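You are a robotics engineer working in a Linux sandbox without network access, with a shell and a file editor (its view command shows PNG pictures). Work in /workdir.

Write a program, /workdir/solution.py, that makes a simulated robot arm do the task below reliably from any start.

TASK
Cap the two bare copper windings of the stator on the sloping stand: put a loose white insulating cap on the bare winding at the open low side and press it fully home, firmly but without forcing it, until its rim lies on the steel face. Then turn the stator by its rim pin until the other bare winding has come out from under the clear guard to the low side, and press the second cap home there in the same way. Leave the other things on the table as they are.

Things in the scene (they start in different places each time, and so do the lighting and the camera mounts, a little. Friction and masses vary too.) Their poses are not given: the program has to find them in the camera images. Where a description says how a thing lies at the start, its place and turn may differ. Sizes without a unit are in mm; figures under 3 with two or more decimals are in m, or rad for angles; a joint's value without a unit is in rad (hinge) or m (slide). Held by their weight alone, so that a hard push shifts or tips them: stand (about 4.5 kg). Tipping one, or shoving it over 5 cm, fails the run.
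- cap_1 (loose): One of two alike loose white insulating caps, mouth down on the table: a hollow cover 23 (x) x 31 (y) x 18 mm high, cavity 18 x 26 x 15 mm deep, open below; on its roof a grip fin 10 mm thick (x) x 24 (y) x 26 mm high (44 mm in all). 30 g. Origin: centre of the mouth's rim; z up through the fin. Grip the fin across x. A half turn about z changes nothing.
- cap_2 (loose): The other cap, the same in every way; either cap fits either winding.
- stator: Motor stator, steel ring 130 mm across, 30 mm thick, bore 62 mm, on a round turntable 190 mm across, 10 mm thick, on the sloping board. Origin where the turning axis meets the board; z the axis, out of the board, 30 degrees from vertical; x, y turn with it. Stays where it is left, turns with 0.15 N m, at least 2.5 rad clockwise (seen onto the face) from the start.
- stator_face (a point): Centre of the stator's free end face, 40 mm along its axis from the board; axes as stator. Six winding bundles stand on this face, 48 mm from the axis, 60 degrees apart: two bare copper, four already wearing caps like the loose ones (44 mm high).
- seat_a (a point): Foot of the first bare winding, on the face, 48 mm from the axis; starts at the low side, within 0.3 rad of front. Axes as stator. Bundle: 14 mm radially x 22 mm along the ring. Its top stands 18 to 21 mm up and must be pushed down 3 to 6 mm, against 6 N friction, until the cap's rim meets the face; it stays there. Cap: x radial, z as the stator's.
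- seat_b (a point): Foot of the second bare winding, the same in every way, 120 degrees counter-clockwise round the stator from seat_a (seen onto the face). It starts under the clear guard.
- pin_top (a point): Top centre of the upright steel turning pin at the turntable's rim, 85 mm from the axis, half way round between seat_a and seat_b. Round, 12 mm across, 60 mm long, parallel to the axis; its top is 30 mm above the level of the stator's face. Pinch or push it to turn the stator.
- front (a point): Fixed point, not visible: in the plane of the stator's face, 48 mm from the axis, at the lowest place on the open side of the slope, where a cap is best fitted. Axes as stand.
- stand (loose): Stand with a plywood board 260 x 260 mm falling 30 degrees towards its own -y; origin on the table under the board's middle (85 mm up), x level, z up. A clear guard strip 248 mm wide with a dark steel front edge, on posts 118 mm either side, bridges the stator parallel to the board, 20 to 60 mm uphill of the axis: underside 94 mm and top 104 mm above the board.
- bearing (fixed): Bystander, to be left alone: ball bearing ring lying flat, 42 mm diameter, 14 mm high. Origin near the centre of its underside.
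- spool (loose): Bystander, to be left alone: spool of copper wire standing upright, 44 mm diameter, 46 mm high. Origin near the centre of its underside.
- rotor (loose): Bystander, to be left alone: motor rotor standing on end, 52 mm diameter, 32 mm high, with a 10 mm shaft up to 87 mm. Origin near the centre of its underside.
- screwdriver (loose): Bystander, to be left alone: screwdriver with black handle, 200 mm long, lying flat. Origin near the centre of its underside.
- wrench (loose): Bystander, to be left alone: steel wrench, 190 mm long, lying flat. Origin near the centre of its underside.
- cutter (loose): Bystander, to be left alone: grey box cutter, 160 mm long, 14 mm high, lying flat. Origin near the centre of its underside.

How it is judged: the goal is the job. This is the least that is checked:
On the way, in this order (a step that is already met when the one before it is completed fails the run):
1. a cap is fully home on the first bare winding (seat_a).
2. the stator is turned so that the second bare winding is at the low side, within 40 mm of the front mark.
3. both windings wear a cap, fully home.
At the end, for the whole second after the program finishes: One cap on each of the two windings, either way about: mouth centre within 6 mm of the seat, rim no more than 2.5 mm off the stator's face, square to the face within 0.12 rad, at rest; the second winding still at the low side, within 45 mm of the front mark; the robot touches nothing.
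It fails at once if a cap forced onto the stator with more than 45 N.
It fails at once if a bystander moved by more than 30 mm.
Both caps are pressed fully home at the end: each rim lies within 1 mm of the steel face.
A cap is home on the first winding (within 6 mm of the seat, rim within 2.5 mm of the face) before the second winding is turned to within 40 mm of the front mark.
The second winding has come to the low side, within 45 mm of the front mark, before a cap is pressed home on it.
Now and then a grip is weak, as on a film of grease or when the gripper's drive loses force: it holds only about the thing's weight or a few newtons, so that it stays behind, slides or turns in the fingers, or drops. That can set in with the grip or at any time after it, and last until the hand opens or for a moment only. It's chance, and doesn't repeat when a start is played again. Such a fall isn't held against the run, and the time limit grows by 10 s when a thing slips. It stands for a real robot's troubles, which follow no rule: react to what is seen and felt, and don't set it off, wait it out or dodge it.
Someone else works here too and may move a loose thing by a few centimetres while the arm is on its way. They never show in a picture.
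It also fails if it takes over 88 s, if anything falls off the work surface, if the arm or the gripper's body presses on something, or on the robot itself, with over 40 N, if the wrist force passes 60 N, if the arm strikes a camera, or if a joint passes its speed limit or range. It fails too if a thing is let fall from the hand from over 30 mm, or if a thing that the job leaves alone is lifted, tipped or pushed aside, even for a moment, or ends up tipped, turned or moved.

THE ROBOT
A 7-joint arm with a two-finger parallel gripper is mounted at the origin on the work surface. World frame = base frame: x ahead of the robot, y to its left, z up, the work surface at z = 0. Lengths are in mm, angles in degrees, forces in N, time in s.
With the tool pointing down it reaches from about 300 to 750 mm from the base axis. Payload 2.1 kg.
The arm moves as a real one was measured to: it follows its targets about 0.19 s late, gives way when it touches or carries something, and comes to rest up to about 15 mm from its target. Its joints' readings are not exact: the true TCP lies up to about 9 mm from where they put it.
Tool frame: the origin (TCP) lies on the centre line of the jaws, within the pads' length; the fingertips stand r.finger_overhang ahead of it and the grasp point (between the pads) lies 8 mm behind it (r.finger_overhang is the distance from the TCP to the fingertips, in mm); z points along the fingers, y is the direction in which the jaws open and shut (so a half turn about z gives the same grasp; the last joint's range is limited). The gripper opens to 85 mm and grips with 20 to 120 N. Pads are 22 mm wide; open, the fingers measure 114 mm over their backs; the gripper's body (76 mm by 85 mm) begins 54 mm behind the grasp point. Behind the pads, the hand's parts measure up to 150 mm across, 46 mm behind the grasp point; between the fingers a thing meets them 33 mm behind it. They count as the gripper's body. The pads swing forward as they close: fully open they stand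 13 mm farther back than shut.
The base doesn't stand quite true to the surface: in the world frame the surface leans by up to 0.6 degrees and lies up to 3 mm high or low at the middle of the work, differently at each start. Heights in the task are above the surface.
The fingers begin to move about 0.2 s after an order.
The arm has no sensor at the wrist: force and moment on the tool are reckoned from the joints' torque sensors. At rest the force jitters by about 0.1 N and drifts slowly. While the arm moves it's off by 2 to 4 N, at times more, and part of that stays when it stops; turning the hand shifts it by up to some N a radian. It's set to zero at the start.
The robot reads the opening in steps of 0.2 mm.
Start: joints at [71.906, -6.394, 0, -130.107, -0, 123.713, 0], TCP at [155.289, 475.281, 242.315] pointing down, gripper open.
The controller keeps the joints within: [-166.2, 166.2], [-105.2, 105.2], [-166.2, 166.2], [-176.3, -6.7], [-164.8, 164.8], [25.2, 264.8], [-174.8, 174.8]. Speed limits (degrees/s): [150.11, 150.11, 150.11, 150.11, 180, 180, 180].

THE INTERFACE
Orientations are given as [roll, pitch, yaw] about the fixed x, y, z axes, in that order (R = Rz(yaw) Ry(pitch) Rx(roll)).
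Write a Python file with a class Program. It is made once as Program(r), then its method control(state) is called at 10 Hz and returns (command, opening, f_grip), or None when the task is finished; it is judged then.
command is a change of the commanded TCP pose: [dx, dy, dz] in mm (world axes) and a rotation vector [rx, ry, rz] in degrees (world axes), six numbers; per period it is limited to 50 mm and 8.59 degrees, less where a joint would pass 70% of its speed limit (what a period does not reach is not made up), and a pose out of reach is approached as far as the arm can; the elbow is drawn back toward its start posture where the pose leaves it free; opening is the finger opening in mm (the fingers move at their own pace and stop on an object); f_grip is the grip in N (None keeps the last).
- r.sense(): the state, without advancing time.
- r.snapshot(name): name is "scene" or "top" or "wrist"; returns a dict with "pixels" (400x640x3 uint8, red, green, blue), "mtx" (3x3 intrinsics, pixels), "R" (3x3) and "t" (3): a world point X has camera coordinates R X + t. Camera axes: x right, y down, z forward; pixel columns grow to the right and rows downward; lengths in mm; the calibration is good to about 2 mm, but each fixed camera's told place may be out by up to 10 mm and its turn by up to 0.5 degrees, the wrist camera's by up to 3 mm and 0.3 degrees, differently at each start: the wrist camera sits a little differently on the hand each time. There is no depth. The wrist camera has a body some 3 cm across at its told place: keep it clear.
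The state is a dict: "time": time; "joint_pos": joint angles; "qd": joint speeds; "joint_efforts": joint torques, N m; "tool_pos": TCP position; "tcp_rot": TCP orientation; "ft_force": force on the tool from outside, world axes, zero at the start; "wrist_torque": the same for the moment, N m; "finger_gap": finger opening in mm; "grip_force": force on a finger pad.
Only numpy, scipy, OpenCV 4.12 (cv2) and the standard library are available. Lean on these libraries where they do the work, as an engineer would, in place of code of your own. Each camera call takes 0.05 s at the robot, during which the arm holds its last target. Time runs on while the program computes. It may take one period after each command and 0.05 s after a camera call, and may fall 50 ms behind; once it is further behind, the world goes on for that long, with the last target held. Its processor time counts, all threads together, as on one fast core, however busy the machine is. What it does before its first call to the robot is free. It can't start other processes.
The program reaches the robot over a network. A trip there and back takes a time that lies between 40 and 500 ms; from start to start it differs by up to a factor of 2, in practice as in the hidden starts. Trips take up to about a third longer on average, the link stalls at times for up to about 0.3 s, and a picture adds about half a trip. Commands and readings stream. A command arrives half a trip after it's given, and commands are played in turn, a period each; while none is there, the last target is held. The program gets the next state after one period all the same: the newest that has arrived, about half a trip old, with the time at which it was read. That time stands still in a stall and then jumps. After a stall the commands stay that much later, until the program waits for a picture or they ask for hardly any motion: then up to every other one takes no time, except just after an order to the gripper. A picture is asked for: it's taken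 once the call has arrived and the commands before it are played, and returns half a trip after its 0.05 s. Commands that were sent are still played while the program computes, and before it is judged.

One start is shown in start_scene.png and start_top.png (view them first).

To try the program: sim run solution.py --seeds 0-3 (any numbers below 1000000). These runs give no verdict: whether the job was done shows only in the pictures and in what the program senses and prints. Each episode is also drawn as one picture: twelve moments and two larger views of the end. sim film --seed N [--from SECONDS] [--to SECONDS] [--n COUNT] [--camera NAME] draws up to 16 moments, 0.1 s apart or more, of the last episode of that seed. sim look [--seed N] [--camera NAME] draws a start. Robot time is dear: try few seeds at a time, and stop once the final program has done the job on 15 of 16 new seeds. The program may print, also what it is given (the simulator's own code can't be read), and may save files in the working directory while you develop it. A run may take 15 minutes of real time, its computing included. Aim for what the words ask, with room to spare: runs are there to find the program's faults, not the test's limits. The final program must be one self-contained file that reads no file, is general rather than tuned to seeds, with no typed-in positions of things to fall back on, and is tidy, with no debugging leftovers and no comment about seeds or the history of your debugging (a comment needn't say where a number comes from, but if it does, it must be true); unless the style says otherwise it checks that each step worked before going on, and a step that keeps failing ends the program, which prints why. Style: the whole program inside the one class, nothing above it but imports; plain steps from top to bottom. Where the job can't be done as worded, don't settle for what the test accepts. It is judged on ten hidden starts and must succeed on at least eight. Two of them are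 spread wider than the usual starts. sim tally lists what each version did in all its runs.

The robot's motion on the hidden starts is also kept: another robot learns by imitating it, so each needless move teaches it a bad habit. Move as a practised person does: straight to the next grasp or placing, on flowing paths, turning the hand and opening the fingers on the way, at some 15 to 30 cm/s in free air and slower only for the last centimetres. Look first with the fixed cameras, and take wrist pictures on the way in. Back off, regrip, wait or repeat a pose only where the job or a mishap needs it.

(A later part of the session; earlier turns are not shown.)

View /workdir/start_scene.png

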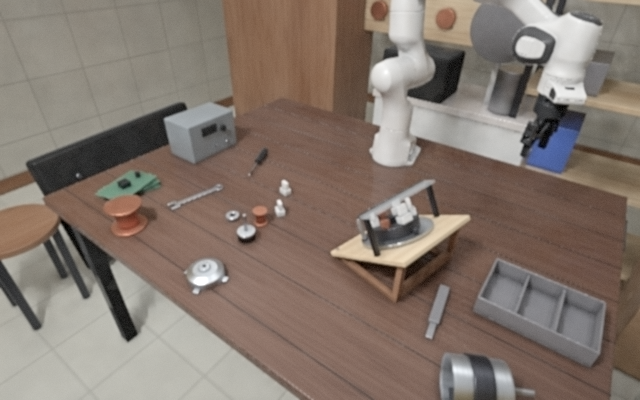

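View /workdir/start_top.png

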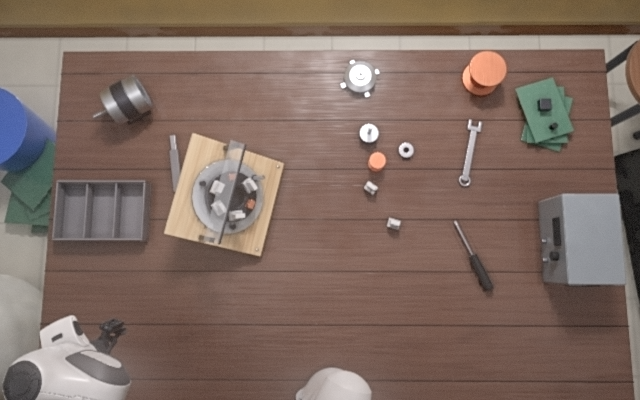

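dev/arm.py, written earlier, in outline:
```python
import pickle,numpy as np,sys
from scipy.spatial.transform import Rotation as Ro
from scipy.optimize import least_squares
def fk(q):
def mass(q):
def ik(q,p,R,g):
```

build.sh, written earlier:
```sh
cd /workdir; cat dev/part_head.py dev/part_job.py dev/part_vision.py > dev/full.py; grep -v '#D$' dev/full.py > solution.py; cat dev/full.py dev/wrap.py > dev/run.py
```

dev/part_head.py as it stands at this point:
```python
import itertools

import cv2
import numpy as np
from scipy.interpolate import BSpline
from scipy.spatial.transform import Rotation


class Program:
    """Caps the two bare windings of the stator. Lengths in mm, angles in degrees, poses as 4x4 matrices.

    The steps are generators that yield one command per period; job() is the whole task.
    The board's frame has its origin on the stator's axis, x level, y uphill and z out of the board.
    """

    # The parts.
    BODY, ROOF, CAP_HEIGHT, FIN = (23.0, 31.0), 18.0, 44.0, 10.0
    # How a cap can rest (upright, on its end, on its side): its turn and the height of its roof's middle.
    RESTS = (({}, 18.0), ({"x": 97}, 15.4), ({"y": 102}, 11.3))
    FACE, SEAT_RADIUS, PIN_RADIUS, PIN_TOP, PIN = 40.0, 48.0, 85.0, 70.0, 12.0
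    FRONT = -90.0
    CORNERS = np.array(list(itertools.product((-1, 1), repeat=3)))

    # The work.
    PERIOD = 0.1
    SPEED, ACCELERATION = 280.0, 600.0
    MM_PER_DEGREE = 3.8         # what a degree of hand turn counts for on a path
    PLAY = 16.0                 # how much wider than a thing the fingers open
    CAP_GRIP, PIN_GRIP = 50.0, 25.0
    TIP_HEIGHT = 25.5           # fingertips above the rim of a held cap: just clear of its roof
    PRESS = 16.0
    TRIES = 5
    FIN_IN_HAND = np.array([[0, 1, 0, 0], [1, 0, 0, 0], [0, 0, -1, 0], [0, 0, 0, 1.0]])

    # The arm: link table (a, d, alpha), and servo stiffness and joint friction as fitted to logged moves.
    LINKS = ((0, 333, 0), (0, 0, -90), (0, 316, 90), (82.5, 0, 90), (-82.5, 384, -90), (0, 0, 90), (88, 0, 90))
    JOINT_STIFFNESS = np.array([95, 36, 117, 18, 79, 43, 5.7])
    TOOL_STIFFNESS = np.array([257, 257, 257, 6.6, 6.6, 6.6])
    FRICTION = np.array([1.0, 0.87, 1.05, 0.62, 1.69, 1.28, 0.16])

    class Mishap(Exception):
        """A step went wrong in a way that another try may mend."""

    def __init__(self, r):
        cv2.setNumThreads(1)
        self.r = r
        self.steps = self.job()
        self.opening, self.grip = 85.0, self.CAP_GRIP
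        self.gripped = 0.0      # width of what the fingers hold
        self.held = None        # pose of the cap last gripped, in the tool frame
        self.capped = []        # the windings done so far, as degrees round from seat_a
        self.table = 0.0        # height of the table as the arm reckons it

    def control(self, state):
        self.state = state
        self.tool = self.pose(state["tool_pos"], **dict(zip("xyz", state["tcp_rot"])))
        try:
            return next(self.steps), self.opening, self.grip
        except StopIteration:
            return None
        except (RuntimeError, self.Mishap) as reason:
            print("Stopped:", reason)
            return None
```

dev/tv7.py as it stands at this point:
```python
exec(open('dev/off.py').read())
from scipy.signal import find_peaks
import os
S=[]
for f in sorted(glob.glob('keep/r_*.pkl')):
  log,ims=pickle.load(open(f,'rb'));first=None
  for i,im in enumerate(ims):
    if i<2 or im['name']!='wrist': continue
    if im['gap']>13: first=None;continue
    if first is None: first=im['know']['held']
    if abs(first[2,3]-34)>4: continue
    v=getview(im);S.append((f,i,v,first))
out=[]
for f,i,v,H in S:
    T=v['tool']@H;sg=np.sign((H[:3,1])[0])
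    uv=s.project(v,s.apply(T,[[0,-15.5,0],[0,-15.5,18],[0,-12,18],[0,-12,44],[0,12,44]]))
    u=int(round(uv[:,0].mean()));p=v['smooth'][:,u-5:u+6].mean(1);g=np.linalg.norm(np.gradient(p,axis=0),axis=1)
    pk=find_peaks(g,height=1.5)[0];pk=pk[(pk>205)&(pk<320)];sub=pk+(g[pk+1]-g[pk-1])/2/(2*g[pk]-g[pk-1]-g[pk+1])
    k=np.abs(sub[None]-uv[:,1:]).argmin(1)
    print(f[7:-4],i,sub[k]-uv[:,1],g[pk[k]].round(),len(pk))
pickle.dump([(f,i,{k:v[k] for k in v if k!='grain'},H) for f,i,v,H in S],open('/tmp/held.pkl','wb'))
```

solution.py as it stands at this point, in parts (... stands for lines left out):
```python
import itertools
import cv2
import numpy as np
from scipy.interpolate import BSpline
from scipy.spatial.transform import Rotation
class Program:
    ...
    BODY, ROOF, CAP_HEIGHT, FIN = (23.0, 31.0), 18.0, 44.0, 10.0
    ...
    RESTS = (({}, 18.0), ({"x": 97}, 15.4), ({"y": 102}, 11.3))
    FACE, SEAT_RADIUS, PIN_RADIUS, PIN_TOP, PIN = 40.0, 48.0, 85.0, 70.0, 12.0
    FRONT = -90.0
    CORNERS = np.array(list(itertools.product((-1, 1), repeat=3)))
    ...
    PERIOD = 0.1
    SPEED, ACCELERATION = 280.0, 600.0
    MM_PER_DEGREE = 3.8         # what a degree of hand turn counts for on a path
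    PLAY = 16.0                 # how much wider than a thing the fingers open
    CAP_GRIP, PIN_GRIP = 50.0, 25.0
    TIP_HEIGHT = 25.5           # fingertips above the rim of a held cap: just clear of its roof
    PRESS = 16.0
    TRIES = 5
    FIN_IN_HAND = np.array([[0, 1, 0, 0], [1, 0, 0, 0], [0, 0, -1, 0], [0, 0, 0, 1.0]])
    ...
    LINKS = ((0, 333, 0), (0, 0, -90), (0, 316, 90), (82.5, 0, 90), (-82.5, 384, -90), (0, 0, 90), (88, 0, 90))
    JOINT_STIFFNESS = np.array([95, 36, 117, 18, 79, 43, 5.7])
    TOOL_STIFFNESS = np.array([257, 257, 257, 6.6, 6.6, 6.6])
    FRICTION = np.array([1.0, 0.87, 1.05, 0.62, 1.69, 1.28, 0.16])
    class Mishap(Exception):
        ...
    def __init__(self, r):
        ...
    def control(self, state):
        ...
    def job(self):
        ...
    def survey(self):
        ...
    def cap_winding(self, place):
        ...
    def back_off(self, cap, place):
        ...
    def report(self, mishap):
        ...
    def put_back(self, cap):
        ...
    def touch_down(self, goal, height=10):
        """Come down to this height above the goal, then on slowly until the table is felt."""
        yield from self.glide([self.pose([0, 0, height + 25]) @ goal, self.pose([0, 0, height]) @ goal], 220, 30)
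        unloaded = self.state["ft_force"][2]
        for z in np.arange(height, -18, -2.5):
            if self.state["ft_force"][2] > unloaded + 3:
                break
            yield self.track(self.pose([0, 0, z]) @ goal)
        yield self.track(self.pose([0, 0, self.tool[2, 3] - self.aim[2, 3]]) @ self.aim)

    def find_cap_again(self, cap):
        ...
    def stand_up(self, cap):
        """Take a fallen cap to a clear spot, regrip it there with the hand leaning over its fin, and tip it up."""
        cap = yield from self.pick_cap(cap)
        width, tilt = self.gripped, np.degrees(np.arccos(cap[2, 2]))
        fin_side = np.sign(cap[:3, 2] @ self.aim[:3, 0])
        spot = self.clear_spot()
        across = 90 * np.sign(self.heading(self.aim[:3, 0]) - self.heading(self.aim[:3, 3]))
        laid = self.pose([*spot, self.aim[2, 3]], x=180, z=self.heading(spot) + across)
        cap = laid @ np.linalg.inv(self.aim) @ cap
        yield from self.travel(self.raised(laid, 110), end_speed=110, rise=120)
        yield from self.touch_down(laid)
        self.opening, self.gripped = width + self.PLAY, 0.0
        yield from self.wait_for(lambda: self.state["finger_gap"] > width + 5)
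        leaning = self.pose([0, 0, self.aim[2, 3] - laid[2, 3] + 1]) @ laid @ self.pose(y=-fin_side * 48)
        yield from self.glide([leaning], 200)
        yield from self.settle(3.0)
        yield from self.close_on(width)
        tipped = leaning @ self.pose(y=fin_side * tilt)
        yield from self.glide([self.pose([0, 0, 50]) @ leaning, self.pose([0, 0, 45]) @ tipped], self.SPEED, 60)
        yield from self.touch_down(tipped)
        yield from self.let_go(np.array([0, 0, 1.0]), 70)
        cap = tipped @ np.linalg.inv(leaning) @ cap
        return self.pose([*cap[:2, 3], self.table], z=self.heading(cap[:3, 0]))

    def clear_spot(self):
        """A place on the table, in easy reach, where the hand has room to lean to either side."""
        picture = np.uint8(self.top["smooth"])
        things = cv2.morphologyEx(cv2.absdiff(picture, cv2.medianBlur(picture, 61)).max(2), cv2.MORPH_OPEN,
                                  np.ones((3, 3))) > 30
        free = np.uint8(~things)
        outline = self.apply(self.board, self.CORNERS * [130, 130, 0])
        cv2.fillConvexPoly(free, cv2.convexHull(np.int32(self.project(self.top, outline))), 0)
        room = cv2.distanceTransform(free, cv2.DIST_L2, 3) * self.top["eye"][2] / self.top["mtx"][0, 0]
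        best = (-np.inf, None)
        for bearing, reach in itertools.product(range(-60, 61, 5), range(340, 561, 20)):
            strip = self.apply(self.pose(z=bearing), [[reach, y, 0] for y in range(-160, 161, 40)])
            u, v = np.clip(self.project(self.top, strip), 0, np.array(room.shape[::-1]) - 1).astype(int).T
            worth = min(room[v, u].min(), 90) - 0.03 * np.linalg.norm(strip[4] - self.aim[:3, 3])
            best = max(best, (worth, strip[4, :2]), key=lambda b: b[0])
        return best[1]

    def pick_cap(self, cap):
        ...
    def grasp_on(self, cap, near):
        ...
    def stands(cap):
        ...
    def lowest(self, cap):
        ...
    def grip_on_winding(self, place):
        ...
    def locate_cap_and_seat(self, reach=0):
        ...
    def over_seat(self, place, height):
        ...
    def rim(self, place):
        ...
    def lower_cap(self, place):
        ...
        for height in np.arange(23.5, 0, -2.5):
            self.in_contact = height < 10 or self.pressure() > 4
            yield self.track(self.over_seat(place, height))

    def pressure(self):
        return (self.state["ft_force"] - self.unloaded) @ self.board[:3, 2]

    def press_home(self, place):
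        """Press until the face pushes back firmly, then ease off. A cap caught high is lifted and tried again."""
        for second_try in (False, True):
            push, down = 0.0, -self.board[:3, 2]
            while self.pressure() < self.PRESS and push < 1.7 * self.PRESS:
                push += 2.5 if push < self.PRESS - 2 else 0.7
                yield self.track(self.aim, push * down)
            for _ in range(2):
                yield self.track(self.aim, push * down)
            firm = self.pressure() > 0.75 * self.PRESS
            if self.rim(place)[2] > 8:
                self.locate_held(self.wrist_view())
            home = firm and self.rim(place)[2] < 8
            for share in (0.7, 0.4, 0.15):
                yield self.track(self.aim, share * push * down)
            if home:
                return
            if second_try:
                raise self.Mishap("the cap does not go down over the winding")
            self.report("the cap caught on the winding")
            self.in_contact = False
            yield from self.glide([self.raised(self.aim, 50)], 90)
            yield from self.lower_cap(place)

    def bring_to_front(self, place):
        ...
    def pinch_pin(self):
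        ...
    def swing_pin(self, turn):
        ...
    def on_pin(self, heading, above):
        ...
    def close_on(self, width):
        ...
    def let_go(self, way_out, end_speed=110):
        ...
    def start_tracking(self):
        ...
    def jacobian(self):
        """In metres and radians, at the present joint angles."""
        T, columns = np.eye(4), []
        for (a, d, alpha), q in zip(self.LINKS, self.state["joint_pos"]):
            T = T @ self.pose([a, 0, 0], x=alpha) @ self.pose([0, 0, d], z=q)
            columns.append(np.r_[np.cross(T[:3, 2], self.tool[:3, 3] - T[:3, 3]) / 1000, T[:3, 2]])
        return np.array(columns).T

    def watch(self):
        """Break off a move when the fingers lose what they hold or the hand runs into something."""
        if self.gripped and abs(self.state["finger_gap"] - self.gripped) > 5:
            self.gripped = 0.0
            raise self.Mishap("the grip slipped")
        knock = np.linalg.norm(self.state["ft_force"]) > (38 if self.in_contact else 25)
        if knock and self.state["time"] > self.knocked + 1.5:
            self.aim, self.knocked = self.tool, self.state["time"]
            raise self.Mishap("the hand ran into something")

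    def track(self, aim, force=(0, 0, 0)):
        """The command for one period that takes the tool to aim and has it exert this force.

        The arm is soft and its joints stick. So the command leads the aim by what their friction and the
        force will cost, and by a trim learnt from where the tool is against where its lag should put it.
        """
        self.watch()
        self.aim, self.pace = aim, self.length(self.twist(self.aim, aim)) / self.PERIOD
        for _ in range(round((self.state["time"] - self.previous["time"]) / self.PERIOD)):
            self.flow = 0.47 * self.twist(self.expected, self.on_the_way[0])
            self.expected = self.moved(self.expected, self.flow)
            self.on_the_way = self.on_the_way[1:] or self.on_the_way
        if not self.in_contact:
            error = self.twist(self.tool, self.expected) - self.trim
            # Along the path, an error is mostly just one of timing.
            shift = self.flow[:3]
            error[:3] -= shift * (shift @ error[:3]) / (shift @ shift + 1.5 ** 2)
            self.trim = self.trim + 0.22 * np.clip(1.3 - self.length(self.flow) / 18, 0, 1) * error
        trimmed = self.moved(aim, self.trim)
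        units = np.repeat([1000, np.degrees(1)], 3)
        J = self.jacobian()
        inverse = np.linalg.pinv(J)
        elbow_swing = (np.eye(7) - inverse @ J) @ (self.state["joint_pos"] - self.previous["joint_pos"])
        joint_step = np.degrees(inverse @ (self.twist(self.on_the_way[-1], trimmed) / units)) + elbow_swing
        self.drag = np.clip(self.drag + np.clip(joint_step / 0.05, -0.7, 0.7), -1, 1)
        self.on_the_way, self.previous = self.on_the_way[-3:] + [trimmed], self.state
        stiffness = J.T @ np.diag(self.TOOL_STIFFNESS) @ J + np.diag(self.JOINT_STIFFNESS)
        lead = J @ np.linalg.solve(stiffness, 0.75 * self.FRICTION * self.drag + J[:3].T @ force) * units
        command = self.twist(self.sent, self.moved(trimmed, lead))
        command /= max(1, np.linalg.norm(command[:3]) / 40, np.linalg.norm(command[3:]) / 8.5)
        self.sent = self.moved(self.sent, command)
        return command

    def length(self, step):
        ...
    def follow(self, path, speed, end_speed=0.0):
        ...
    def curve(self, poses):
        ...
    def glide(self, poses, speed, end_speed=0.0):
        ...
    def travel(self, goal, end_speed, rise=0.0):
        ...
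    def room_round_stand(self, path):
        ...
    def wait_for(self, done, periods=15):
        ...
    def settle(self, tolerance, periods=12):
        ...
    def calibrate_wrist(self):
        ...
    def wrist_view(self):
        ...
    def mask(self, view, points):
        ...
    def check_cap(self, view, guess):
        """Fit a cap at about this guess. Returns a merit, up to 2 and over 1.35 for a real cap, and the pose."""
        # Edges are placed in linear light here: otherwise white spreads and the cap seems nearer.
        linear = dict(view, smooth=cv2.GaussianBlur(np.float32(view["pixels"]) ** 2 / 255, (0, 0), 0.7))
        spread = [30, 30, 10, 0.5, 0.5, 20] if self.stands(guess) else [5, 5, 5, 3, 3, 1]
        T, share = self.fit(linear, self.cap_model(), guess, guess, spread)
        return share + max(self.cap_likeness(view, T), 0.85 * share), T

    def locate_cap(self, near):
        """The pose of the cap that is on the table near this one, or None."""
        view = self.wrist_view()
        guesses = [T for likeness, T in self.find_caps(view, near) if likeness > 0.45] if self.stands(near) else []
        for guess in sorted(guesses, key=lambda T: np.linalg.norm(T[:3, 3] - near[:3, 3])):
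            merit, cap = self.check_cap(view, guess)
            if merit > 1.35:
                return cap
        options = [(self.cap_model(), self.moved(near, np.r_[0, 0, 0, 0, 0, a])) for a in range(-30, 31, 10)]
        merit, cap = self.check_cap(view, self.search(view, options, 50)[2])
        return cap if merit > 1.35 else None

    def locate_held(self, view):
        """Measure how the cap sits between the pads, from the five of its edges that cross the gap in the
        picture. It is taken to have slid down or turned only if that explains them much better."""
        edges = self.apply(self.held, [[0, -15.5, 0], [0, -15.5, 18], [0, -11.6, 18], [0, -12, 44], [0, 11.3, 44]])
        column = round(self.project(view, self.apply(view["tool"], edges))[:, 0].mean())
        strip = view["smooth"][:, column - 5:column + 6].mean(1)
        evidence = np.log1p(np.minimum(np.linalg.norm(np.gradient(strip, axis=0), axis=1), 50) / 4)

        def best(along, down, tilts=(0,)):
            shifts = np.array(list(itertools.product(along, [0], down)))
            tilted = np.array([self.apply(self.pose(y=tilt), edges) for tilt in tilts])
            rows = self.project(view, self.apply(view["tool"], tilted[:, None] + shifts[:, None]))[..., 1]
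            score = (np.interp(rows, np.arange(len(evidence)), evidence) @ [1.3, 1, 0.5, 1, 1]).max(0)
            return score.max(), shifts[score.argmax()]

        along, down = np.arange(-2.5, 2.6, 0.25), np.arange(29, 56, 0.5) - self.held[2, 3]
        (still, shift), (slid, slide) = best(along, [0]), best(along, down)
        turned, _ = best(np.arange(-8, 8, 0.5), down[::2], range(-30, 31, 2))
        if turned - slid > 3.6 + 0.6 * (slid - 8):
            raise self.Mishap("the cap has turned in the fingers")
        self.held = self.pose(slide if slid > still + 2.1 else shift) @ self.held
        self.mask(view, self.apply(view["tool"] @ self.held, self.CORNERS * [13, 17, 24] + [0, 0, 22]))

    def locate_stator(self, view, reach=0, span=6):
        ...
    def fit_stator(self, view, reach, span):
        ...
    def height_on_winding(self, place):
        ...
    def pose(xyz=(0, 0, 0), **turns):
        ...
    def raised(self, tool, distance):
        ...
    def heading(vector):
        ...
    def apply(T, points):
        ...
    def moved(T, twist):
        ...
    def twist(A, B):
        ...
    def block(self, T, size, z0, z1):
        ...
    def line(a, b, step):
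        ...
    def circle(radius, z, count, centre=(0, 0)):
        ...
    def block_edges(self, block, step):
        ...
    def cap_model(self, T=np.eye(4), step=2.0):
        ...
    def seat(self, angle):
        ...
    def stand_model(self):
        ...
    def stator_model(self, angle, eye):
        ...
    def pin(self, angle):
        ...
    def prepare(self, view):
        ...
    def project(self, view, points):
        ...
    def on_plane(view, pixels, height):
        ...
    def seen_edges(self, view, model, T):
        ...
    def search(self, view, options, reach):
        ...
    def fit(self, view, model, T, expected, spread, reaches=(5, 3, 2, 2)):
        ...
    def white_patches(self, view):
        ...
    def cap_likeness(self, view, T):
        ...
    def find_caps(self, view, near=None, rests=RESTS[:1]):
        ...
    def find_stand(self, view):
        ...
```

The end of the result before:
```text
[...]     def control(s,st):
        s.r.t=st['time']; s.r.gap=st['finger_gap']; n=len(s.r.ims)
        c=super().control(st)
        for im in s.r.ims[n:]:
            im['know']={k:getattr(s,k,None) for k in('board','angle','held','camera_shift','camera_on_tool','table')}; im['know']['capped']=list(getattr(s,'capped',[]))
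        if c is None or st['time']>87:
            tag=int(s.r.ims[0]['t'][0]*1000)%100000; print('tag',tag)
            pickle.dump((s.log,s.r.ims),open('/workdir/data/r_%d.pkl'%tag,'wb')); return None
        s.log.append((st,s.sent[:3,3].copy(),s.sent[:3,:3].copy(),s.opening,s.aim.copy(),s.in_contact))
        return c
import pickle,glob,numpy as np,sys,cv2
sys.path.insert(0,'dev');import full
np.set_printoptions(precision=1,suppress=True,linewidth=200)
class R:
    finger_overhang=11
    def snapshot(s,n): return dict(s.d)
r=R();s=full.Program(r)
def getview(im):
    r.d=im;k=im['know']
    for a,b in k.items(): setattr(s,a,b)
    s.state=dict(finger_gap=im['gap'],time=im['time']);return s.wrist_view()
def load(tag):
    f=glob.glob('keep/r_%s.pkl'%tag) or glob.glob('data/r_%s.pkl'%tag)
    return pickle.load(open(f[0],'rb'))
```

```bash
cd /workdir && grep -n "def press_home" dev/part_job.py; sed -n '/def press_home/,/def let_go/p' dev/part_job.py; cat dev/inject.py; sim tally | tail -30
```

View /workdir/start_scene.png

```text
224:    def press_home(self, place):
    def press_home(self, place):
        """Press until the face pushes back firmly, then ease off. A cap caught high is lifted and tried again."""
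        for second_try in (False, True):
            push, down = 0.0, -self.board[:3, 2]
            while self.pressure() < self.PRESS and push < 1.7 * self.PRESS:
                push += 2.5 if push < self.PRESS - 2 else 0.7
                yield self.track(self.aim, push * down)
            for _ in range(2):
                yield self.track(self.aim, push * down)
            firm = self.pressure() > 0.75 * self.PRESS
            print("press %.1f" % self.state["time"], "end", self.rim(place).round(1), "F %.1f push %.1f" % (self.pressure(), push))  #D
            if self.rim(place)[2] > 8:
                self.locate_held(self.wrist_view())
            home = firm and self.rim(place)[2] < 8
            for share in (0.7, 0.4, 0.15):
                yield self.track(self.aim, share * push * down)
            if home:
                return
            if second_try:
                raise self.Mishap("the cap does not go down over the winding")
            self.report("the cap caught on the winding")
            self.in_contact = False
            yield from self.glide([self.raised(self.aim, 50)], 90)
            yield from self.lower_cap(place)

    def bring_to_front(self, place):
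        """Turn the stator by its pin until this winding is at the low side."""
        self.grip = self.PIN_GRIP
        for _ in range(self.TRIES):
            try:
                yield from self.pinch_pin()
                yield from self.swing_pin(self.FRONT - place - self.angle)
            except self.Mishap as mishap:
                self.report(mishap)
            yield from self.let_go(self.board[:3, 2])
            self.locate_stator(self.wrist_view(), span=27)
            if abs(self.angle + place - self.FRONT) < 15:
                return
            self.report("the winding has not come to the low side")
        raise RuntimeError("the stator could not be turned")

    def pinch_pin(self):
        # The hand will turn with the pin, so it is first wound the other way: until the jaws face along
        # the pin's path, or as far as the guard and the last joint allow.
        heading = self.heading(self.board[:3, :3].T @ self.tool[:3, 0])
        heading = min(self.angle + 240, 125, heading + self.state["joint_pos"][6] + 160)
        yield from self.glide([self.raised(self.aim, 15), self.on_pin(heading, 70), self.on_pin(heading, 42)],
                              self.SPEED, 50)
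        self.locate_stator(self.wrist_view())
        yield from self.glide([self.on_pin(heading, 22), self.on_pin(heading, 0)], 60)
        yield from self.settle(3.0)
        yield from self.close_on(self.PIN)

    def swing_pin(self, turn):
        """Take the pinched pin round the axis; a little farther than asked, as the soft arm stops short."""
        on_board = np.linalg.inv(self.board) @ self.aim
        arc = [self.board @ self.pose(z=a) @ on_board for a in np.linspace(0, turn + 4 * np.sign(turn), 60)]
        self.in_contact = True
        for command in itertools.chain(self.follow(arc, 240), self.settle(3.0, 2)):
            hand = self.heading(self.apply(np.linalg.inv(self.board), self.tool[:3, 3]))
            self.angle += (hand - 60 - self.angle + 180) % 360 - 180
            yield command

    def on_pin(self, heading, above):
        """Tool pose on the pin's top, leaning away from the guard, its x axis at this heading on the board."""
        top = self.pin(self.angle)[:3, 3] + [0, 0, above]
        return self.board @ self.pose(top, x=180, y=-10, z=heading) @ self.pose([-1, 0, 15 - self.r.finger_overhang])

    def close_on(self, width):
        """Close the fingers and check that they stop on something this wide."""
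        self.opening = 0.0
        yield from self.wait_for(lambda: self.state["finger_gap"] < width + (1 if self.state["grip_force"] else -3), 10)
        if abs(self.state["finger_gap"] - width) > 3:
            raise self.Mishap(f"the fingers closed to {self.state['finger_gap']:.0f} mm instead of {width:.0f}")
        self.gripped = width

    def let_go(self, way_out, end_speed=110):


Logged=Program
class Program(Logged):
    """Dev only: loosens the fingers at set times after the n-th grip, or falsifies the seat."""
    PLAN=None
    def control(s,st):
        if not hasattr(s,'n'): s.n=0;s.was=0;s.t0=0;s.k=0;s.bad=0
        c=super().control(st)
        if c is None: return c
        if s.gripped and not s.was: s.n+=1;s.k=0
        s.was=s.gripped;s.k+=1
        for n,k0,k1,op in s.PLAN:
            if s.n==n and k0<=s.k<k1 and s.gripped and op: return c[0],op,c[2]
        return c
    def lower_cap(s,place):
        s.low=getattr(s,'low',0)+1
        yield from super().lower_cap(place)
    def locate_cap_and_seat(s,reach=0):
        super().locate_cap_and_seat(reach)
        for n,dx,dy,op in s.PLAN:
            if not op and not reach and s.low==n: s.board=s.board@s.pose([dx,dy,0])
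versions 1-3: 21 runs
version 4, dev/run.py: 1 runs, on seeds 3; peak wrist force 27 N, highest fall 0 mm, largest shift of a thing to be left alone 0 mm
version 5, dev/run.py: 3 runs, on seeds 12-14; peak wrist force 22 N, highest fall 0 mm, largest shift of a thing to be left alone 0 mm
version 6, dev/run.py: 4 runs, on seeds 5,8,12,14; peak wrist force 22 N, highest fall 0 mm, largest shift of a thing to be left alone 0 mm
version 7, dev/run.py: 6 runs, on seeds 100-105; peak wrist force 20 N, highest fall 23 mm, largest shift of a thing to be left alone 0 mm
version 8, dev/inj_105.py: 1 runs, on seeds 105; peak wrist force 22 N, highest fall 1 mm, largest shift of a thing to be left alone 0 mm
version 9, dev/inj_102.py: 1 runs, on seeds 102; peak wrist force 1 N, highest fall 88 mm, largest shift of a thing to be left alone 0 mm
version 10, dev/inj_102.py: 1 runs, on seeds 102; peak wrist force 2 N, highest fall 57 mm, largest shift of a thing to be left alone 0 mm
version 11, dev/inj_101.py: 1 runs, on seeds 101; peak wrist force 2 N, highest fall 82 mm, largest shift of a thing to be left alone 0 mm
version 12, dev/inj_100.py: 1 runs, on seeds 100; peak wrist force 2 N, highest fall 40 mm, largest shift of a thing to be left alone 0 mm
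version 13, dev/inj_104.py: 1 runs, on seeds 104; peak wrist force 2 N, highest fall 78 mm, largest shift of a thing to be left alone 0 mm
version 14, dev/inj_100.py: 1 runs, on seeds 100; peak wrist force 19 N, highest fall 33 mm, largest shift of a thing to be left alone 0 mm
version 15, dev/inj_104.py: 1 runs, on seeds 104; peak wrist force 19 N, highest fall 63 mm, largest shift of a thing to be left alone 0 mm
The program as it stands hasn't run.
```

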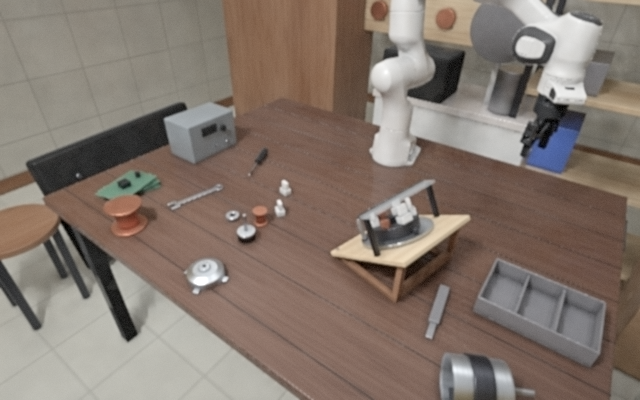

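```bash
cd /workdir && cat > dev/ikd.py <<'E'
import sys;sys.path.insert(0,'dev');sys.path.insert(0,'.')
from arm import *
import solution
s=solution.Program(None)
class R: finger_overhang=11
s.r=R
def wr(T):
    # wrist centre distance from shoulder (joint 5/6 point): flange axis offset 88 towards the shoulder
    p=T[:3,3]-269.4*T[:3,2]; z=T[:3,2]; v=p-np.array([0,0,333.]); a=v@z; b=np.linalg.norm(v-a*z)
    return np.hypot(a,b-88)
print('max',np.hypot(316,82.5)+np.hypot(384,82.5))
for x,y,yaw in ((560,180,0),(655,75,16),(655,295,16),(655,295,-16),(690,150,25),(690,320,25),(690,320,-25),(720,200,20)):
  for ang in (-107,-73):
    s.board=s.pose([x,y,85],x=30,z=yaw);s.angle=ang;s.held=s.pose([0,0,36])@s.FIN_IN_HAND
    h=min(ang+240,125)
    o=[wr(s.over_seat(0,107)),wr(s.over_seat(0,0)),wr(s.on_pin(h,70)),wr(s.on_pin(h,42)),wr(s.on_pin(h,0))]
    top=s.pin(ang)[:3,3]
    for lean in (0,-10): o.append(wr(s.board@s.pose(top,x=180,y=-lean,z=h)))
    print(x,y,yaw,ang,np.round(o),np.round((s.board@s.pin(ang))[:3,3]), s.on_pin(h,0)[:3,2])
E
python3 dev/ikd.py; ls data/s0_* | head -40; cat dev/v6.py
```

```text
max 719.3542034041307
560 180 0 -107 [481. 460. 571. 567. 562. 532. 504.] [618.  91. 115.] [-0.1   0.62 -0.78]
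560 180 0 -73 [508. 488. 592. 588. 584. 556. 531.] [643. 128. 136.] [-0.1   0.62 -0.78]
655 75 16 -107 [668. 629. 758. 749. 738. 697. 656.] [735.   6. 115.] [-0.27  0.56 -0.78]
655 75 16 -73 [691. 653. 764. 756. 744. 706. 667.] [749.  48. 136.] [-0.27  0.56 -0.78]
655 295 16 -107 [641. 619. 735. 730. 724. 691. 660.] [735. 226. 115.] [-0.27  0.56 -0.78]
655 295 16 -73 [668. 646. 753. 748. 742. 711. 682.] [749. 268. 136.] [-0.27  0.56 -0.78]
655 295 -16 -107 [495. 505. 571. 574. 580. 566. 557.] [686. 194. 115.] [ 0.07  0.62 -0.78]
655 295 -16 -73 [520. 530. 608. 610. 616. 604. 596.] [720. 223. 136.] [ 0.07  0.62 -0.78]
690 150 25 -107 [725. 685. 815. 806. 794. 753. 711.] [780.  94. 115.] [-0.35  0.52 -0.78]
690 150 25 -73 [748. 709. 820. 811. 799. 760. 720.] [787. 138. 136.] [-0.35  0.52 -0.78]
690 320 25 -107 [719. 691. 813. 806. 798. 762. 727.] [780. 264. 115.] [-0.35  0.52 -0.78]
690 320 25 -73 [745. 717. 826. 820. 812. 778. 744.] [787. 308. 136.] [-0.35  0.52 -0.78]
690 320 -25 -107 [496. 519. 561. 566. 577. 570. 569.] [705. 215. 115.] [ 0.17  0.6  -0.78]
690 320 -25 -73 [519. 541. 602. 607. 617. 612. 612.] [743. 238. 136.] [ 0.17  0.6  -0.78]
720 200 20 -107 [726. 694. 820. 812. 803. 765. 727.] [805. 136. 115.] [-0.3   0.54 -0.78]
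720 200 20 -73 [751. 720. 830. 823. 814. 778. 742.] [815. 180. 136.] [-0.3   0.54 -0.78]
data/s0_0_9220.pkl
data/s0_10_69954.pkl
data/s0_11_41970.pkl
data/s0_12_34131.pkl
data/s0_13_49329.pkl
data/s0_14_42854.pkl
data/s0_15_37928.pkl
data/s0_16_37055.pkl
data/s0_17_12886.pkl
data/s0_18_32920.pkl
data/s0_19_19239.pkl
data/s0_1_16678.pkl
data/s0_2_49831.pkl
data/s0_3_4203.pkl
data/s0_4_29674.pkl
data/s0_5_15921.pkl
data/s0_6_98460.pkl
data/s0_7_23007.pkl
data/s0_8_9037.pkl
data/s0_9_28881.pkl
exec(open('dev/off.py').read())
log,ims=load(sys.argv[1]);out=[]
for i in map(int,sys.argv[2:]):
    v=getview(ims[i]);I=v['pixels'][...,::-1].copy()
    for o in s.white_patches(v): cv2.polylines(I,[np.int32(o)],True,(255,0,0))
    f=s.find_caps(v)
    for l,T in f[:3]:
        T2,sh=s.fit(v,s.cap_model(),T,T,[30,30,10,.5,.5,20]);print(i,round(l,2),T[:3,3],sh,s.cap_likeness(v,T2))
        for u in s.seen_edges(v,s.cap_model(),T2)[1]: I[int(u[1]+.5),int(u[0]+.5)]=(0,255,0)
    out.append(np.vstack([cv2.resize(x,None,fx=1.5,fy=1.5,interpolation=cv2.INTER_NEAREST) for x in (v['pixels'][...,::-1],I)]))
cv2.imwrite('pics/m.png',np.hstack(out))
```

```bash
cd /workdir && cat > dev/ike.py <<'E'
exec(open('dev/ikd.py').read().split("print('max'")[0])
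import glob
for f in sorted(glob.glob('data/s0_*')):
    d=pickle.load(open(f,'rb'))
    def find(d):
        if isinstance(d,dict) and 'top' in d: return d['top']
        if isinstance(d,(list,tuple)):
            for e in d:
                r=find(e)
                if r is not None: return r
    top=s.prepare(find(d));s.board=s.find_stand(top)
    turns=np.arange(-24.,25,4);m=s.stator_model(-90,top['eye']);s.angle=-90+turns[s.search(top,[(m,s.board@s.pose(z=a)) for a in turns],1)[1]]
    s.held=s.pose([0,0,36])@s.FIN_IN_HAND;h=min(s.angle+240,125)
    print(f,s.board[:2,3].round(),round(np.hypot(*s.board[:2,3])),round(s.heading(s.board[:3,0])),s.angle,np.round([wr(s.over_seat(0,107)),wr(s.over_seat(0,0)),wr(s.on_pin(h,70)),wr(s.on_pin(h,0))]))
E
python3 dev/ike.py
```

```text
data/s0_0_9220.pkl [469. 293.] 553 15 -98.0 [465. 440. 555. 544.]
data/s0_10_69954.pkl [655. 168.] 676 -13 -90.0 [530. 523. 620. 620.]
data/s0_11_41970.pkl [560. 120.] 573 -16 -102.0 [421. 409. 509. 506.]
data/s0_12_34131.pkl [632. 264.] 684 -11 -98.0 [496. 498. 583. 588.]
data/s0_13_49329.pkl [553. 207.] 590 -8 -106.0 [431. 421. 518. 516.]
data/s0_14_42854.pkl [508. 260.] 571 12 -90.0 [489. 466. 579. 569.]
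data/s0_15_37928.pkl [515. 131.] 531 -16 -90.0 [389. 375. 477. 473.]
data/s0_16_37055.pkl [611. 118.] 623 -5 -90.0 [531. 511. 622. 614.]
data/s0_17_12886.pkl [596. 150.] 614 -5 -102.0 [502. 484. 593. 585.]
data/s0_18_32920.pkl [624. 220.] 661 -14 -82.0 [491. 490. 580. 583.]
data/s0_19_19239.pkl [578. 126.] 592 -15 -98.0 [447. 435. 536. 533.]
data/s0_1_16678.pkl [562.  76.] 568 -17 -86.0 [448. 432. 537. 532.]
data/s0_2_49831.pkl [494.  74.] 499 -14 -90.0 [399. 374. 485. 476.]
data/s0_3_4203.pkl [597.  89.] 603 3 -106.0 [559. 527. 649. 633.]
data/s0_4_29674.pkl [543. 139.] 560 -15 -90.0 [415. 404. 504. 501.]
data/s0_5_15921.pkl [570. 290.] 640 -8 -106.0 [448. 447. 531. 534.]
data/s0_6_98460.pkl [516. 234.] 567 -4 -78.0 [434. 423. 522. 519.]
data/s0_7_23007.pkl [498. 267.] 565 -9 -98.0 [376. 373. 461. 463.]
data/s0_8_9037.pkl [554. 105.] 564 9 -82.0 [554. 519. 636. 619.]
data/s0_9_28881.pkl [638. 112.] 648 9 -86.0 [628. 597. 715. 699.]
```

```bash
cd /workdir && python3 - <<'E'
import re
p='dev/part_job.py';t=open(p).read()
def rep(a,b):
    global t
    assert t.count(a)==1,a
    t=t.replace(a,b)
rep('''        unloaded = self.state["ft_force"][2]
        for z in np.arange(height, -18, -2.5):''','''        unloaded, self.in_contact = self.state["ft_force"][2], True
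        for z in np.arange(height, -18, -2.0):''')
rep('''        yield from self.glide([leaning], 200)''','''        self.in_contact = False
        yield from self.glide([leaning], 160)''')
rep("self.pose([0, 0, 45]) @ tipped], self.SPEED, 60)","self.pose([0, 0, 45]) @ tipped], 180, 60)")
rep("range(340, 561, 20)","range(400, 601, 20)")
rep('''        knock = np.linalg.norm(self.state["ft_force"]) > (38 if self.in_contact else 25)
        if knock and''','''        now, before = (np.linalg.norm(state["ft_force"]) for state in (self.state, self.previous))
        knock = now > 38 or (not self.in_contact and min(now, before) > 20)
        if knock and''')
rep("trimmed = self.moved(aim, self.trim)","trimmed = self.moved(self.in_reach(aim), self.trim)")
rep('''        command /= max(1, np.linalg.norm(command[:3]) / 40, np.linalg.norm(command[3:]) / 8.5)
''','''        haste = np.abs(np.degrees(inverse @ (command / units)) / self.JOINT_SPEED / self.PERIOD).max()
        command /= max(1, np.linalg.norm(command[:3]) / 40, np.linalg.norm(command[3:]) / 8.5, haste / 0.62)
''')
rep('''    def watch(self):''','''    def in_reach(self, tool):
        """The tool pose, leant toward the base as far as it takes to keep the elbow from stretching out."""
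        to_flange = self.apply(tool, [0, 0, -self.HAND]) - [0, 0, self.LINKS[0][1]]
        axis = np.cross(tool[:3, 2], to_flange)
        to_wrist = np.hypot(tool[:3, 2] @ to_flange, np.linalg.norm(axis) - self.LINKS[6][0])
        lean = np.degrees(max(to_wrist - self.REACH, 0) / self.HAND)
        return self.moved(tool, np.r_[0, 0, 0, lean * axis / np.linalg.norm(axis)])

    def watch(self):''')
old=t[t.index("    def locate_cap(self, near):"):t.index("    def locate_held")]
rep(old,'''    def locate_cap(self, near):
        """The pose of the cap that is on the table near this one, or None."""
        view, model = self.wrist_view(), self.cap_model()
        guesses = [T for likeness, T in self.find_caps(view, near) if likeness > 0.45] if self.stands(near) else []
        start = min(guesses, key=lambda T: np.linalg.norm(T[:3, 3] - near[:3, 3]), default=near)
        merit, cap = self.check_cap(view, start)
        # A cap with a face in shadow is easily fitted one edge off: unless the fit is very good, search round.
        for guess, reach in ((start, 16), (near, 50)):
            if merit < 1.7:
                options = [(model, self.moved(guess, np.r_[0, 0, 0, 0, 0, a])) for a in range(-30, 31, 10)]
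                merit, cap = max((merit, cap), self.check_cap(view, self.search(view, options, reach)[2]),
                                 key=lambda result: result[0])
        return cap if merit > 1.35 else None

''')
open(p,'w').write(t)
p='dev/part_head.py';t=open(p).read()
rep('''    JOINT_STIFFNESS =''','''    HAND, REACH = 269.0, 695.0  # from the last joint to the TCP; from shoulder to wrist with the elbow still bent
    JOINT_SPEED = np.array([150, 150, 150, 150, 180, 180, 180])
    JOINT_STIFFNESS =''')
open(p,'w').write(t)
E
sh dev/build.sh
cat > dev/v10.py <<'E'
exec(open('dev/off.py').read())
import os,time
for f in sorted(glob.glob('keep/r_*.pkl')+glob.glob('data/r_*.pkl'),key=os.path.getmtime)[-14:]:
    log,ims=pickle.load(open(f,'rb'));print(f)
    for i,im in enumerate(ims):
        if im['name']!='wrist' or i<2 or 'know' not in im or not 22<im['gap']<60: continue
        v=getview(im)
        T=v['tool']
        if T[2,2]>-0.98 or T[2,3]>170: continue
        near=s.pose([*T[:2,3],s.table],z=s.heading(T[:3,1]))
        print(' img',i,T[:3,3]);t0=time.process_time();c=s.locate_cap(near);print('   ->',None if c is None else c[:3,3],round(time.process_time()-t0,2))
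E
OMP_NUM_THREADS=1 python3 dev/v10.py 2>&1 | cut -c1-90 | head -230
```

```text
keep/r_15921.pkl
 img 2 [442.2 -17.7 149.7]
cap 3.3 0.96 0.95 [457.2 -33.9  -1.3] [ 0. -0.  1.]
   -> [457.2 -33.9  -1.3] 0.06
 img 3 [455.6 -31.4  89.2]
cap 4.1 0.96 0.96 [456.6 -33.4  -2. ] [-0. -0.  1.]
   -> [456.6 -33.4  -2. ] 0.06
 img 9 [ 442.3 -145.9  153.4]
cap 22.4 0.97 0.85 [ 447.  -172.1   -1.1] [-0. -0.  1.]
   -> [ 447.  -172.1   -1.1] 0.06
 img 10 [ 443.7 -168.6   96.1]
cap 23.0 0.95 0.96 [ 447.1 -171.5   -3.1] [-0. -0.  1.]
   -> [ 447.1 -171.5   -3.1] 0.06
data/r_41475.pkl
 img 2 [456.5  45.2 149.4]
cap 3.2 0.97 0.92 [470.2  17.7  -3.4] [ 0. -0.  1.]
   -> [470.2  17.7  -3.4] 0.05
 img 3 [468.5  18.2  87.5]
cap 3.9 0.97 0.84 [469.2  17.9  -4.5] [ 0. -0.  1.]
   -> [469.2  17.9  -4.5] 0.04
 img 9 [ 535.2 -341.9  153.4]
cap 21.8 0.97 0.93 [ 537.9 -402.9   -6. ] [-0. -0.  1.]
   -> [ 537.9 -402.9   -6. ] 0.05
 img 10 [ 532.9 -398.8   87.3]
cap 22.6 0.95 0.85 [ 536.8 -401.1   -4.8] [-0. -0.  1.]
   -> [ 536.8 -401.1   -4.8] 0.05
keep/r_16869.pkl
 img 2 [503.5  32.8 151.8]
cap 2.9 0.93 0.77 [532.9  11.9  -1.7] [ 0. -0.  1.]
   -> [532.9  11.9  -1.7] 0.05
 img 3 [528.7  13.8  89.2]
cap 3.6 0.96 0.92 [532.3  12.1  -2.3] [-0. -0.  1.]
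   -> [532.3  12.1  -2.3] 0.05
 img 9 [636.8 -66.1 156. ]
cap 19.5 0.89 0.86 [663.7 -95.4  -1.5] [ 0. -0.  1.]
   -> [663.7 -95.4  -1.5] 0.05
 img 10 [657.7 -92.5  90.5]
cap 20.2 0.92 0.92 [663.8 -95.1  -3.2] [-0. -0.  1.]
   -> [663.8 -95.1  -3.2] 0.05
keep/r_41475.pkl
 img 2 [456.5  45.2 149.4]
cap 3.2 0.97 0.92 [470.2  17.7  -3.4] [ 0. -0.  1.]
   -> [470.2  17.7  -3.4] 0.05
 img 3 [468.5  18.2  87.5]
cap 3.9 0.97 0.84 [469.2  17.9  -4.5] [ 0. -0.  1.]
   -> [469.2  17.9  -4.5] 0.04
 img 9 [ 535.2 -341.9  153.4]
cap 21.8 0.97 0.93 [ 537.9 -402.9   -6. ] [-0. -0.  1.]
   -> [ 537.9 -402.9   -6. ] 0.04
 img 10 [ 532.9 -398.8   87.3]
cap 22.6 0.95 0.85 [ 536.8 -401.1   -4.8] [-0. -0.  1.]
   -> [ 536.8 -401.1   -4.8] 0.05
keep/r_55953.pkl
 img 2 [513.5 -58.9 148. ]
cap 3.7 0.9 0.72 [540.  -70.5  -0.7] [-0. -0.  1.]
cap 3.7 0.9 0.72 [539.9 -70.4  -0.4] [-0. -0.  1.]
cap 3.7 0.9 0.73 [539.8 -70.3   0.3] [0. 0. 1.]
   -> [539.8 -70.3   0.3] 0.1
 img 3 [535.8 -68.9  89.3]
cap 4.4 0.91 0.94 [539.2 -69.8  -1.3] [-0. -0.  1.]
   -> [539.2 -69.8  -1.3] 0.04
 img 4 [542.8 -71.1  76.2]
cap 6.3 0.86 0.66 [545.8 -72.6   0.1] [-0. -0.  1.]
cap 6.3 0.93 0.86 [544.1 -68.7  -0.9] [-0. -0.  1.]
   -> [544.1 -68.7  -0.9] 0.07
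 img 5 [547.  -67.9 132.7]
cap 7.0 0.91 0.87 [544.2 -68.9   2.7] [-0. -0.  1.]
   -> [544.2 -68.9   2.7] 0.05
 img 6 [539.1 -68.8  95.3]
cap 7.6 0.91 0.91 [544.5 -69.2  -2.2] [-0. -0.  1.]
   -> [544.5 -69.2  -2.2] 0.05
 img 12 [ 624.1 -230.1  152.3]
cap 25.8 0.85 0.86 [ 624.6 -272.7    1.2] [-0.  0.  1.]
   -> [ 624.6 -272.7    1.2] 0.06
 img 13 [ 622.2 -271.2   92.8]
cap 26.5 0.78 0.84 [ 622.9 -270.7    2.1] [-0. -0.  1.]
cap 26.5 0.78 0.85 [ 622.9 -270.7    2.2] [-0. -0.  1.]
cap 26.5 0.77 0.86 [ 623.  -270.7    2. ] [0. 0. 1.]
   -> [ 623.  -270.7    2. ] 0.1
keep/r_5749.pkl
 img 2 [590.3 -92.6 159.1]
cap 3.6 0.92 0.85 [ 591.7 -114.6   -2.5] [-0.  0.  1.]
   -> [ 591.7 -114.6   -2.5] 0.05
 img 3 [ 590.2 -115.8   85. ]
cap 4.3 0.94 0.93 [ 591.3 -113.    -3.9] [-0. -0.  1.]
   -> [ 591.3 -113.    -3.9] 0.05
 img 9 [ 588.3 -187.3  154.2]
cap 21.3 0.85 0.86 [ 566.3 -207.2   -7.4] [-0. -0.  1.]
   -> [ 566.3 -207.2   -7.4] 0.05
 img 10 [ 568.6 -205.5   86.8]
cap 22.0 0.79 0.86 [ 565.9 -205.    -6. ] [ 0. -0.  1.]
cap 22.0 0.79 0.87 [ 565.9 -205.    -5.9] [ 0. -0.  1.]
cap 22.0 0.79 0.9 [ 565.8 -205.    -5.7] [-0.  0.  1.]
   -> [ 565.8 -205.    -5.7] 0.11
 img 18 [ 450.2 -126.5  141.3]
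cap 35.2 0.72 0.41 [ 455.9 -127.2  -16.9] [-0.  0.  1.]
cap 35.2 0.25 0.6 [ 441.6 -139.5  -16.3] [ 0. -0.  1.]
cap 35.2 0.56 0.42 [ 449.6 -117.5   -1.7] [ 0. -0.  1.]
   -> None 0.08
 img 19 [ 443.6 -132.   122.5]
cap 35.8 0.67 0.39 [ 453.  -125.3  -13.3] [-0.  0.  1.]
cap 35.8 0.22 0.59 [ 442.3 -139.5  -21.2] [-0.  0.  1.]
cap 35.8 0.46 0.39 [ 452.5 -115.1  -22.6] [-0.  0.  1.]
   -> None 0.08
 img 20 [ 450.6 -134.5  165.3]
cap 36.6 0.72 0.33 [ 454.4 -127.2  -11.1] [-0.  0.  1.]
cap 36.6 0.25 0.59 [ 442.1 -140.6  -19.4] [0. 0. 1.]
cap 36.6 0.53 0.4 [ 447.2 -117.1   -0.6] [0. 0. 1.]
   -> None 0.11
keep/r_84262.pkl
 img 2 [483.2 -74.4 150.8]
cap 3.4 0.95 0.73 [502.1 -79.7   2.4] [ 0. -0.  1.]
cap 3.4 0.95 0.74 [502.3 -79.7   1.9] [ 0. -0.  1.]
cap 3.4 0.94 0.77 [500.  -79.8   9.8] [0. 0. 1.]
   -> [500.  -79.8   9.8] 0.11
 img 3 [500.8 -77.1  95.2]
cap 4.0 0.95 0.92 [502.8 -78.2  -3.8] [-0. -0.  1.]
   -> [502.8 -78.2  -3.8] 0.04
 img 9 [ 420.9 -153.7  155.2]
cap 20.4 0.96 0.62 [ 424.4 -161.5   -0. ] [ 0. -0.  1.]
cap 20.4 0.96 0.62 [ 424.4 -161.5   -0. ] [ 0. -0.  1.]
cap 20.4 0.96 0.63 [ 423.7 -162.5   -0.3] [0. 0. 1.]
   -> [ 423.7 -162.5   -0.3] 0.1
 img 10 [ 421.2 -162.1   94.5]
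cap 21.0 0.98 0.89 [ 425.  -159.1   -1.7] [ 0. -0.  1.]
   -> [ 425.  -159.1   -1.7] 0.04
keep/r_92924.pkl
 img 2 [445.3 -15.6 148.1]
cap 3.6 0.87 0.94 [458.2 -25.3  -3.4] [ 0. -0.  1.]
   -> [458.2 -25.3  -3.4] 0.05
 img 3 [456.2 -21.9  87.3]
cap 4.2 0.87 0.85 [457.6 -24.9  -4.2] [ 0. -0.  1.]
   -> [457.6 -24.9  -4.2] 0.05
 img 9 [ 518.2 -191.7  151.1]
cap 21.8 0.83 0.9 [ 518.8 -206.9   -4.7] [ 0. -0.  1.]
   -> [ 518.8 -206.9   -4.7] 0.05
 img 10 [ 514.  -201.9   93.9]
cap 22.5 0.79 0.83 [ 518.4 -205.6   -3.7] [ 0. -0.  1.]
cap 22.5 0.79 0.83 [ 518.4 -205.6   -3.8] [ 0. -0.  1.]
cap 22.5 0.79 0.86 [ 518.4 -205.5   -3.4] [-0.  0.  1.]
   -> [ 518.4 -205.5   -3.4] 0.1
data/r_55953.pkl
 img 2 [513.5 -59.1 149.9]
cap 3.7 0.91 0.76 [540.1 -70.5  -0.8] [-0. -0.  1.]
cap 3.7 0.91 0.75 [540.1 -70.5  -0.9] [-0. -0.  1.]
cap 3.7 0.91 0.75 [539.9 -70.3  -0. ] [0. 0. 1.]
   -> [540.1 -70.5  -0.8] 0.11
 img 3 [535.9 -69.   91. ]
cap 4.4 0.91 0.91 [539.2 -69.8  -0.9] [-0. -0.  1.]
   -> [539.2 -69.8  -0.9] 0.05
 img 5 [532.5 -65.5 160.3]
cap 8.5 0.91 0.9 [544.1 -70.3  -0.2] [-0. -0.  1.]
   -> [544.1 -70.3  -0.2] 0.05
 img 6 [540.2 -69.2  97.1]
cap 9.1 0.91 0.87 [543.9 -69.2  -0.7] [-0. -0.  1.]
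   -> [543.9 -69.2  -0.7] 0.04
 img 14 [ 623.5 -229.   155.1]
cap 31.6 0.51 0.31 [ 608.8 -189.7    4.2] [-0. -0.  1.]
cap 31.6 0.49 0.28 [ 609.4 -190.4    1.9] [0. 0. 1.]
cap 31.6 0.85 0.76 [ 624.2 -272.2    3.1] [0. 0. 1.]
   -> [ 624.2 -272.2    3.1] 0.09
 img 15 [ 622.9 -266.6  101.1]
cap 32.2 0.81 0.81 [ 623.4 -271.     1.4] [-0. -0.  1.]
cap 32.2 0.81 0.81 [ 623.4 -271.     1.4] [-0. -0.  1.]
cap 32.2 0.8 0.83 [ 623.4 -271.1    1.3] [0. 0. 1.]
   -> [ 623.4 -271.1    1.3] 0.1
 img 21 [ 628.  -272.3   71.1]
cap 48.9 0.68 0.84 [ 622.3 -272.6    1.1] [-0. -0.  1.]
cap 48.9 0.68 0.83 [ 622.3 -272.6    1.1] [-0. -0.  1.]
cap 48.9 0.68 0.86 [ 622.3 -272.6    1.1] [0. 0. 1.]
   -> [ 622.3 -272.6    1.1] 0.1
 img 22 [ 626.7 -274.1  132.4]
cap 49.8 0.85 0.95 [ 622.1 -273.9    2.2] [-0. -0.  1.]
   -> [ 622.1 -273.9    2.2] 0.04
 img 23 [ 618.3 -272.9   93. ]
cap 50.4 0.75 0.85 [ 622.3 -272.9    0.4] [-0. -0.  1.]
cap 50.4 0.75 0.85 [ 622.3 -272.9    0.4] [-0. -0.  1.]
cap 50.4 0.75 0.86 [ 622.2 -272.9    0.5] [0. 0. 1.]
   -> [ 622.2 -272.9    0.5] 0.09
data/r_5749.pkl
 img 2 [590.3 -92.5 161. ]
cap 3.6 0.92 0.85 [ 591.8 -114.6   -2.6] [-0.  0.  1.]
   -> [ 591.8 -114.6   -2.6] 0.04
 img 3 [ 590.2 -115.9   87. ]
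cap 4.3 0.94 0.94 [ 591.3 -113.    -4. ] [-0. -0.  1.]
   -> [ 591.3 -113.    -4. ] 0.04
data/r_92924.pkl
 img 2 [445.3 -15.6 150. ]
cap 3.6 0.87 0.93 [458.4 -25.6  -4.1] [ 0. -0.  1.]
   -> [458.4 -25.6  -4.1] 0.04
 img 3 [456.9 -21.7  86.5]
cap 4.3 0.87 0.88 [457.7 -25.   -4.6] [ 0. -0.  1.]
   -> [457.7 -25.   -4.6] 0.04
data/r_84262.pkl
 img 2 [483.3 -71.6 152.7]
cap 3.3 0.95 0.78 [502.  -79.8   3.1] [ 0. -0.  1.]
   -> [502.  -79.8   3.1] 0.04
 img 3 [500.3 -77.   98.4]
cap 4.0 0.95 0.9 [502.7 -78.3  -3.6] [-0. -0.  1.]
   -> [502.7 -78.3  -3.6] 0.04
 img 5 [563.6 -31.  133.1]
cap 8.5 0.77 0.6 [575.4 -27.  -12.2] [-0.  0.  1.]
cap 8.5 0.77 0.62 [575.4 -27.  -12.2] [-0.  0.  1.]
cap 8.5 0.74 0.43 [572.1 -31.5  10.5] [ 0. -0.  1.]
   -> [575.4 -27.  -12.2] 0.08
 img 6 [568.9 -30.5  75.8]
cap 9.2 0.77 0.43 [570.9 -30.8  -2.5] [0. 0. 1.]
cap 9.2 0.77 0.48 [571.  -30.4  -3.5] [0. 0. 1.]
cap 9.2 0.77 0.46 [570.9 -30.5  -3.3] [-0. -0.  1.]
   -> None 0.08
 img 7 [575.6 -35.3  54.2]
cap 18.7 0.74 0.51 [573.5 -32.2  -6.9] [-0. -0.  1.]
cap 18.7 0.73 0.44 [571.5 -30.7  -7. ] [ 0. -0.  1.]
cap 18.7 0.73 0.47 [571.6 -30.7  -7.2] [-0.  0.  1.]
   -> None 0.08
 img 8 [572.5 -35.4 113.8]
cap 19.6 0.77 0.44 [575.4 -30.9  -6.5] [-0.  0.  1.]
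cap 19.6 0.77 0.44 [575.4 -30.9  -6.5] [-0.  0.  1.]
cap 19.6 0.71 0.41 [564.6 -43.7   0.4] [ 0. -0.  1.]
   -> None 0.08
 img 9 [566.9 -34.5  77.4]
cap 20.2 0.75 0.47 [575.1 -27.2 -10.9] [ 0. -0.  1.]
cap 20.2 0.79 0.44 [571.2 -34.8  -0.9] [-0. -0.  1.]
cap 20.2 0.71 0.5 [563.3 -45.2   3.7] [-0. -0.  1.]
   -> None 0.08
 img 10 [332.9 -71.3 148.3]
cap 33.8 0.87 0.89 [337.2 -89.   -0.4] [-0.  0.  1.]
   -> [337.2 -89.   -0.4] 0.04
 img 11 [331.9 -89.   96.3]
cap 34.5 0.85 0.94 [338.  -86.4  -2.7] [-0. -0.  1.]
```

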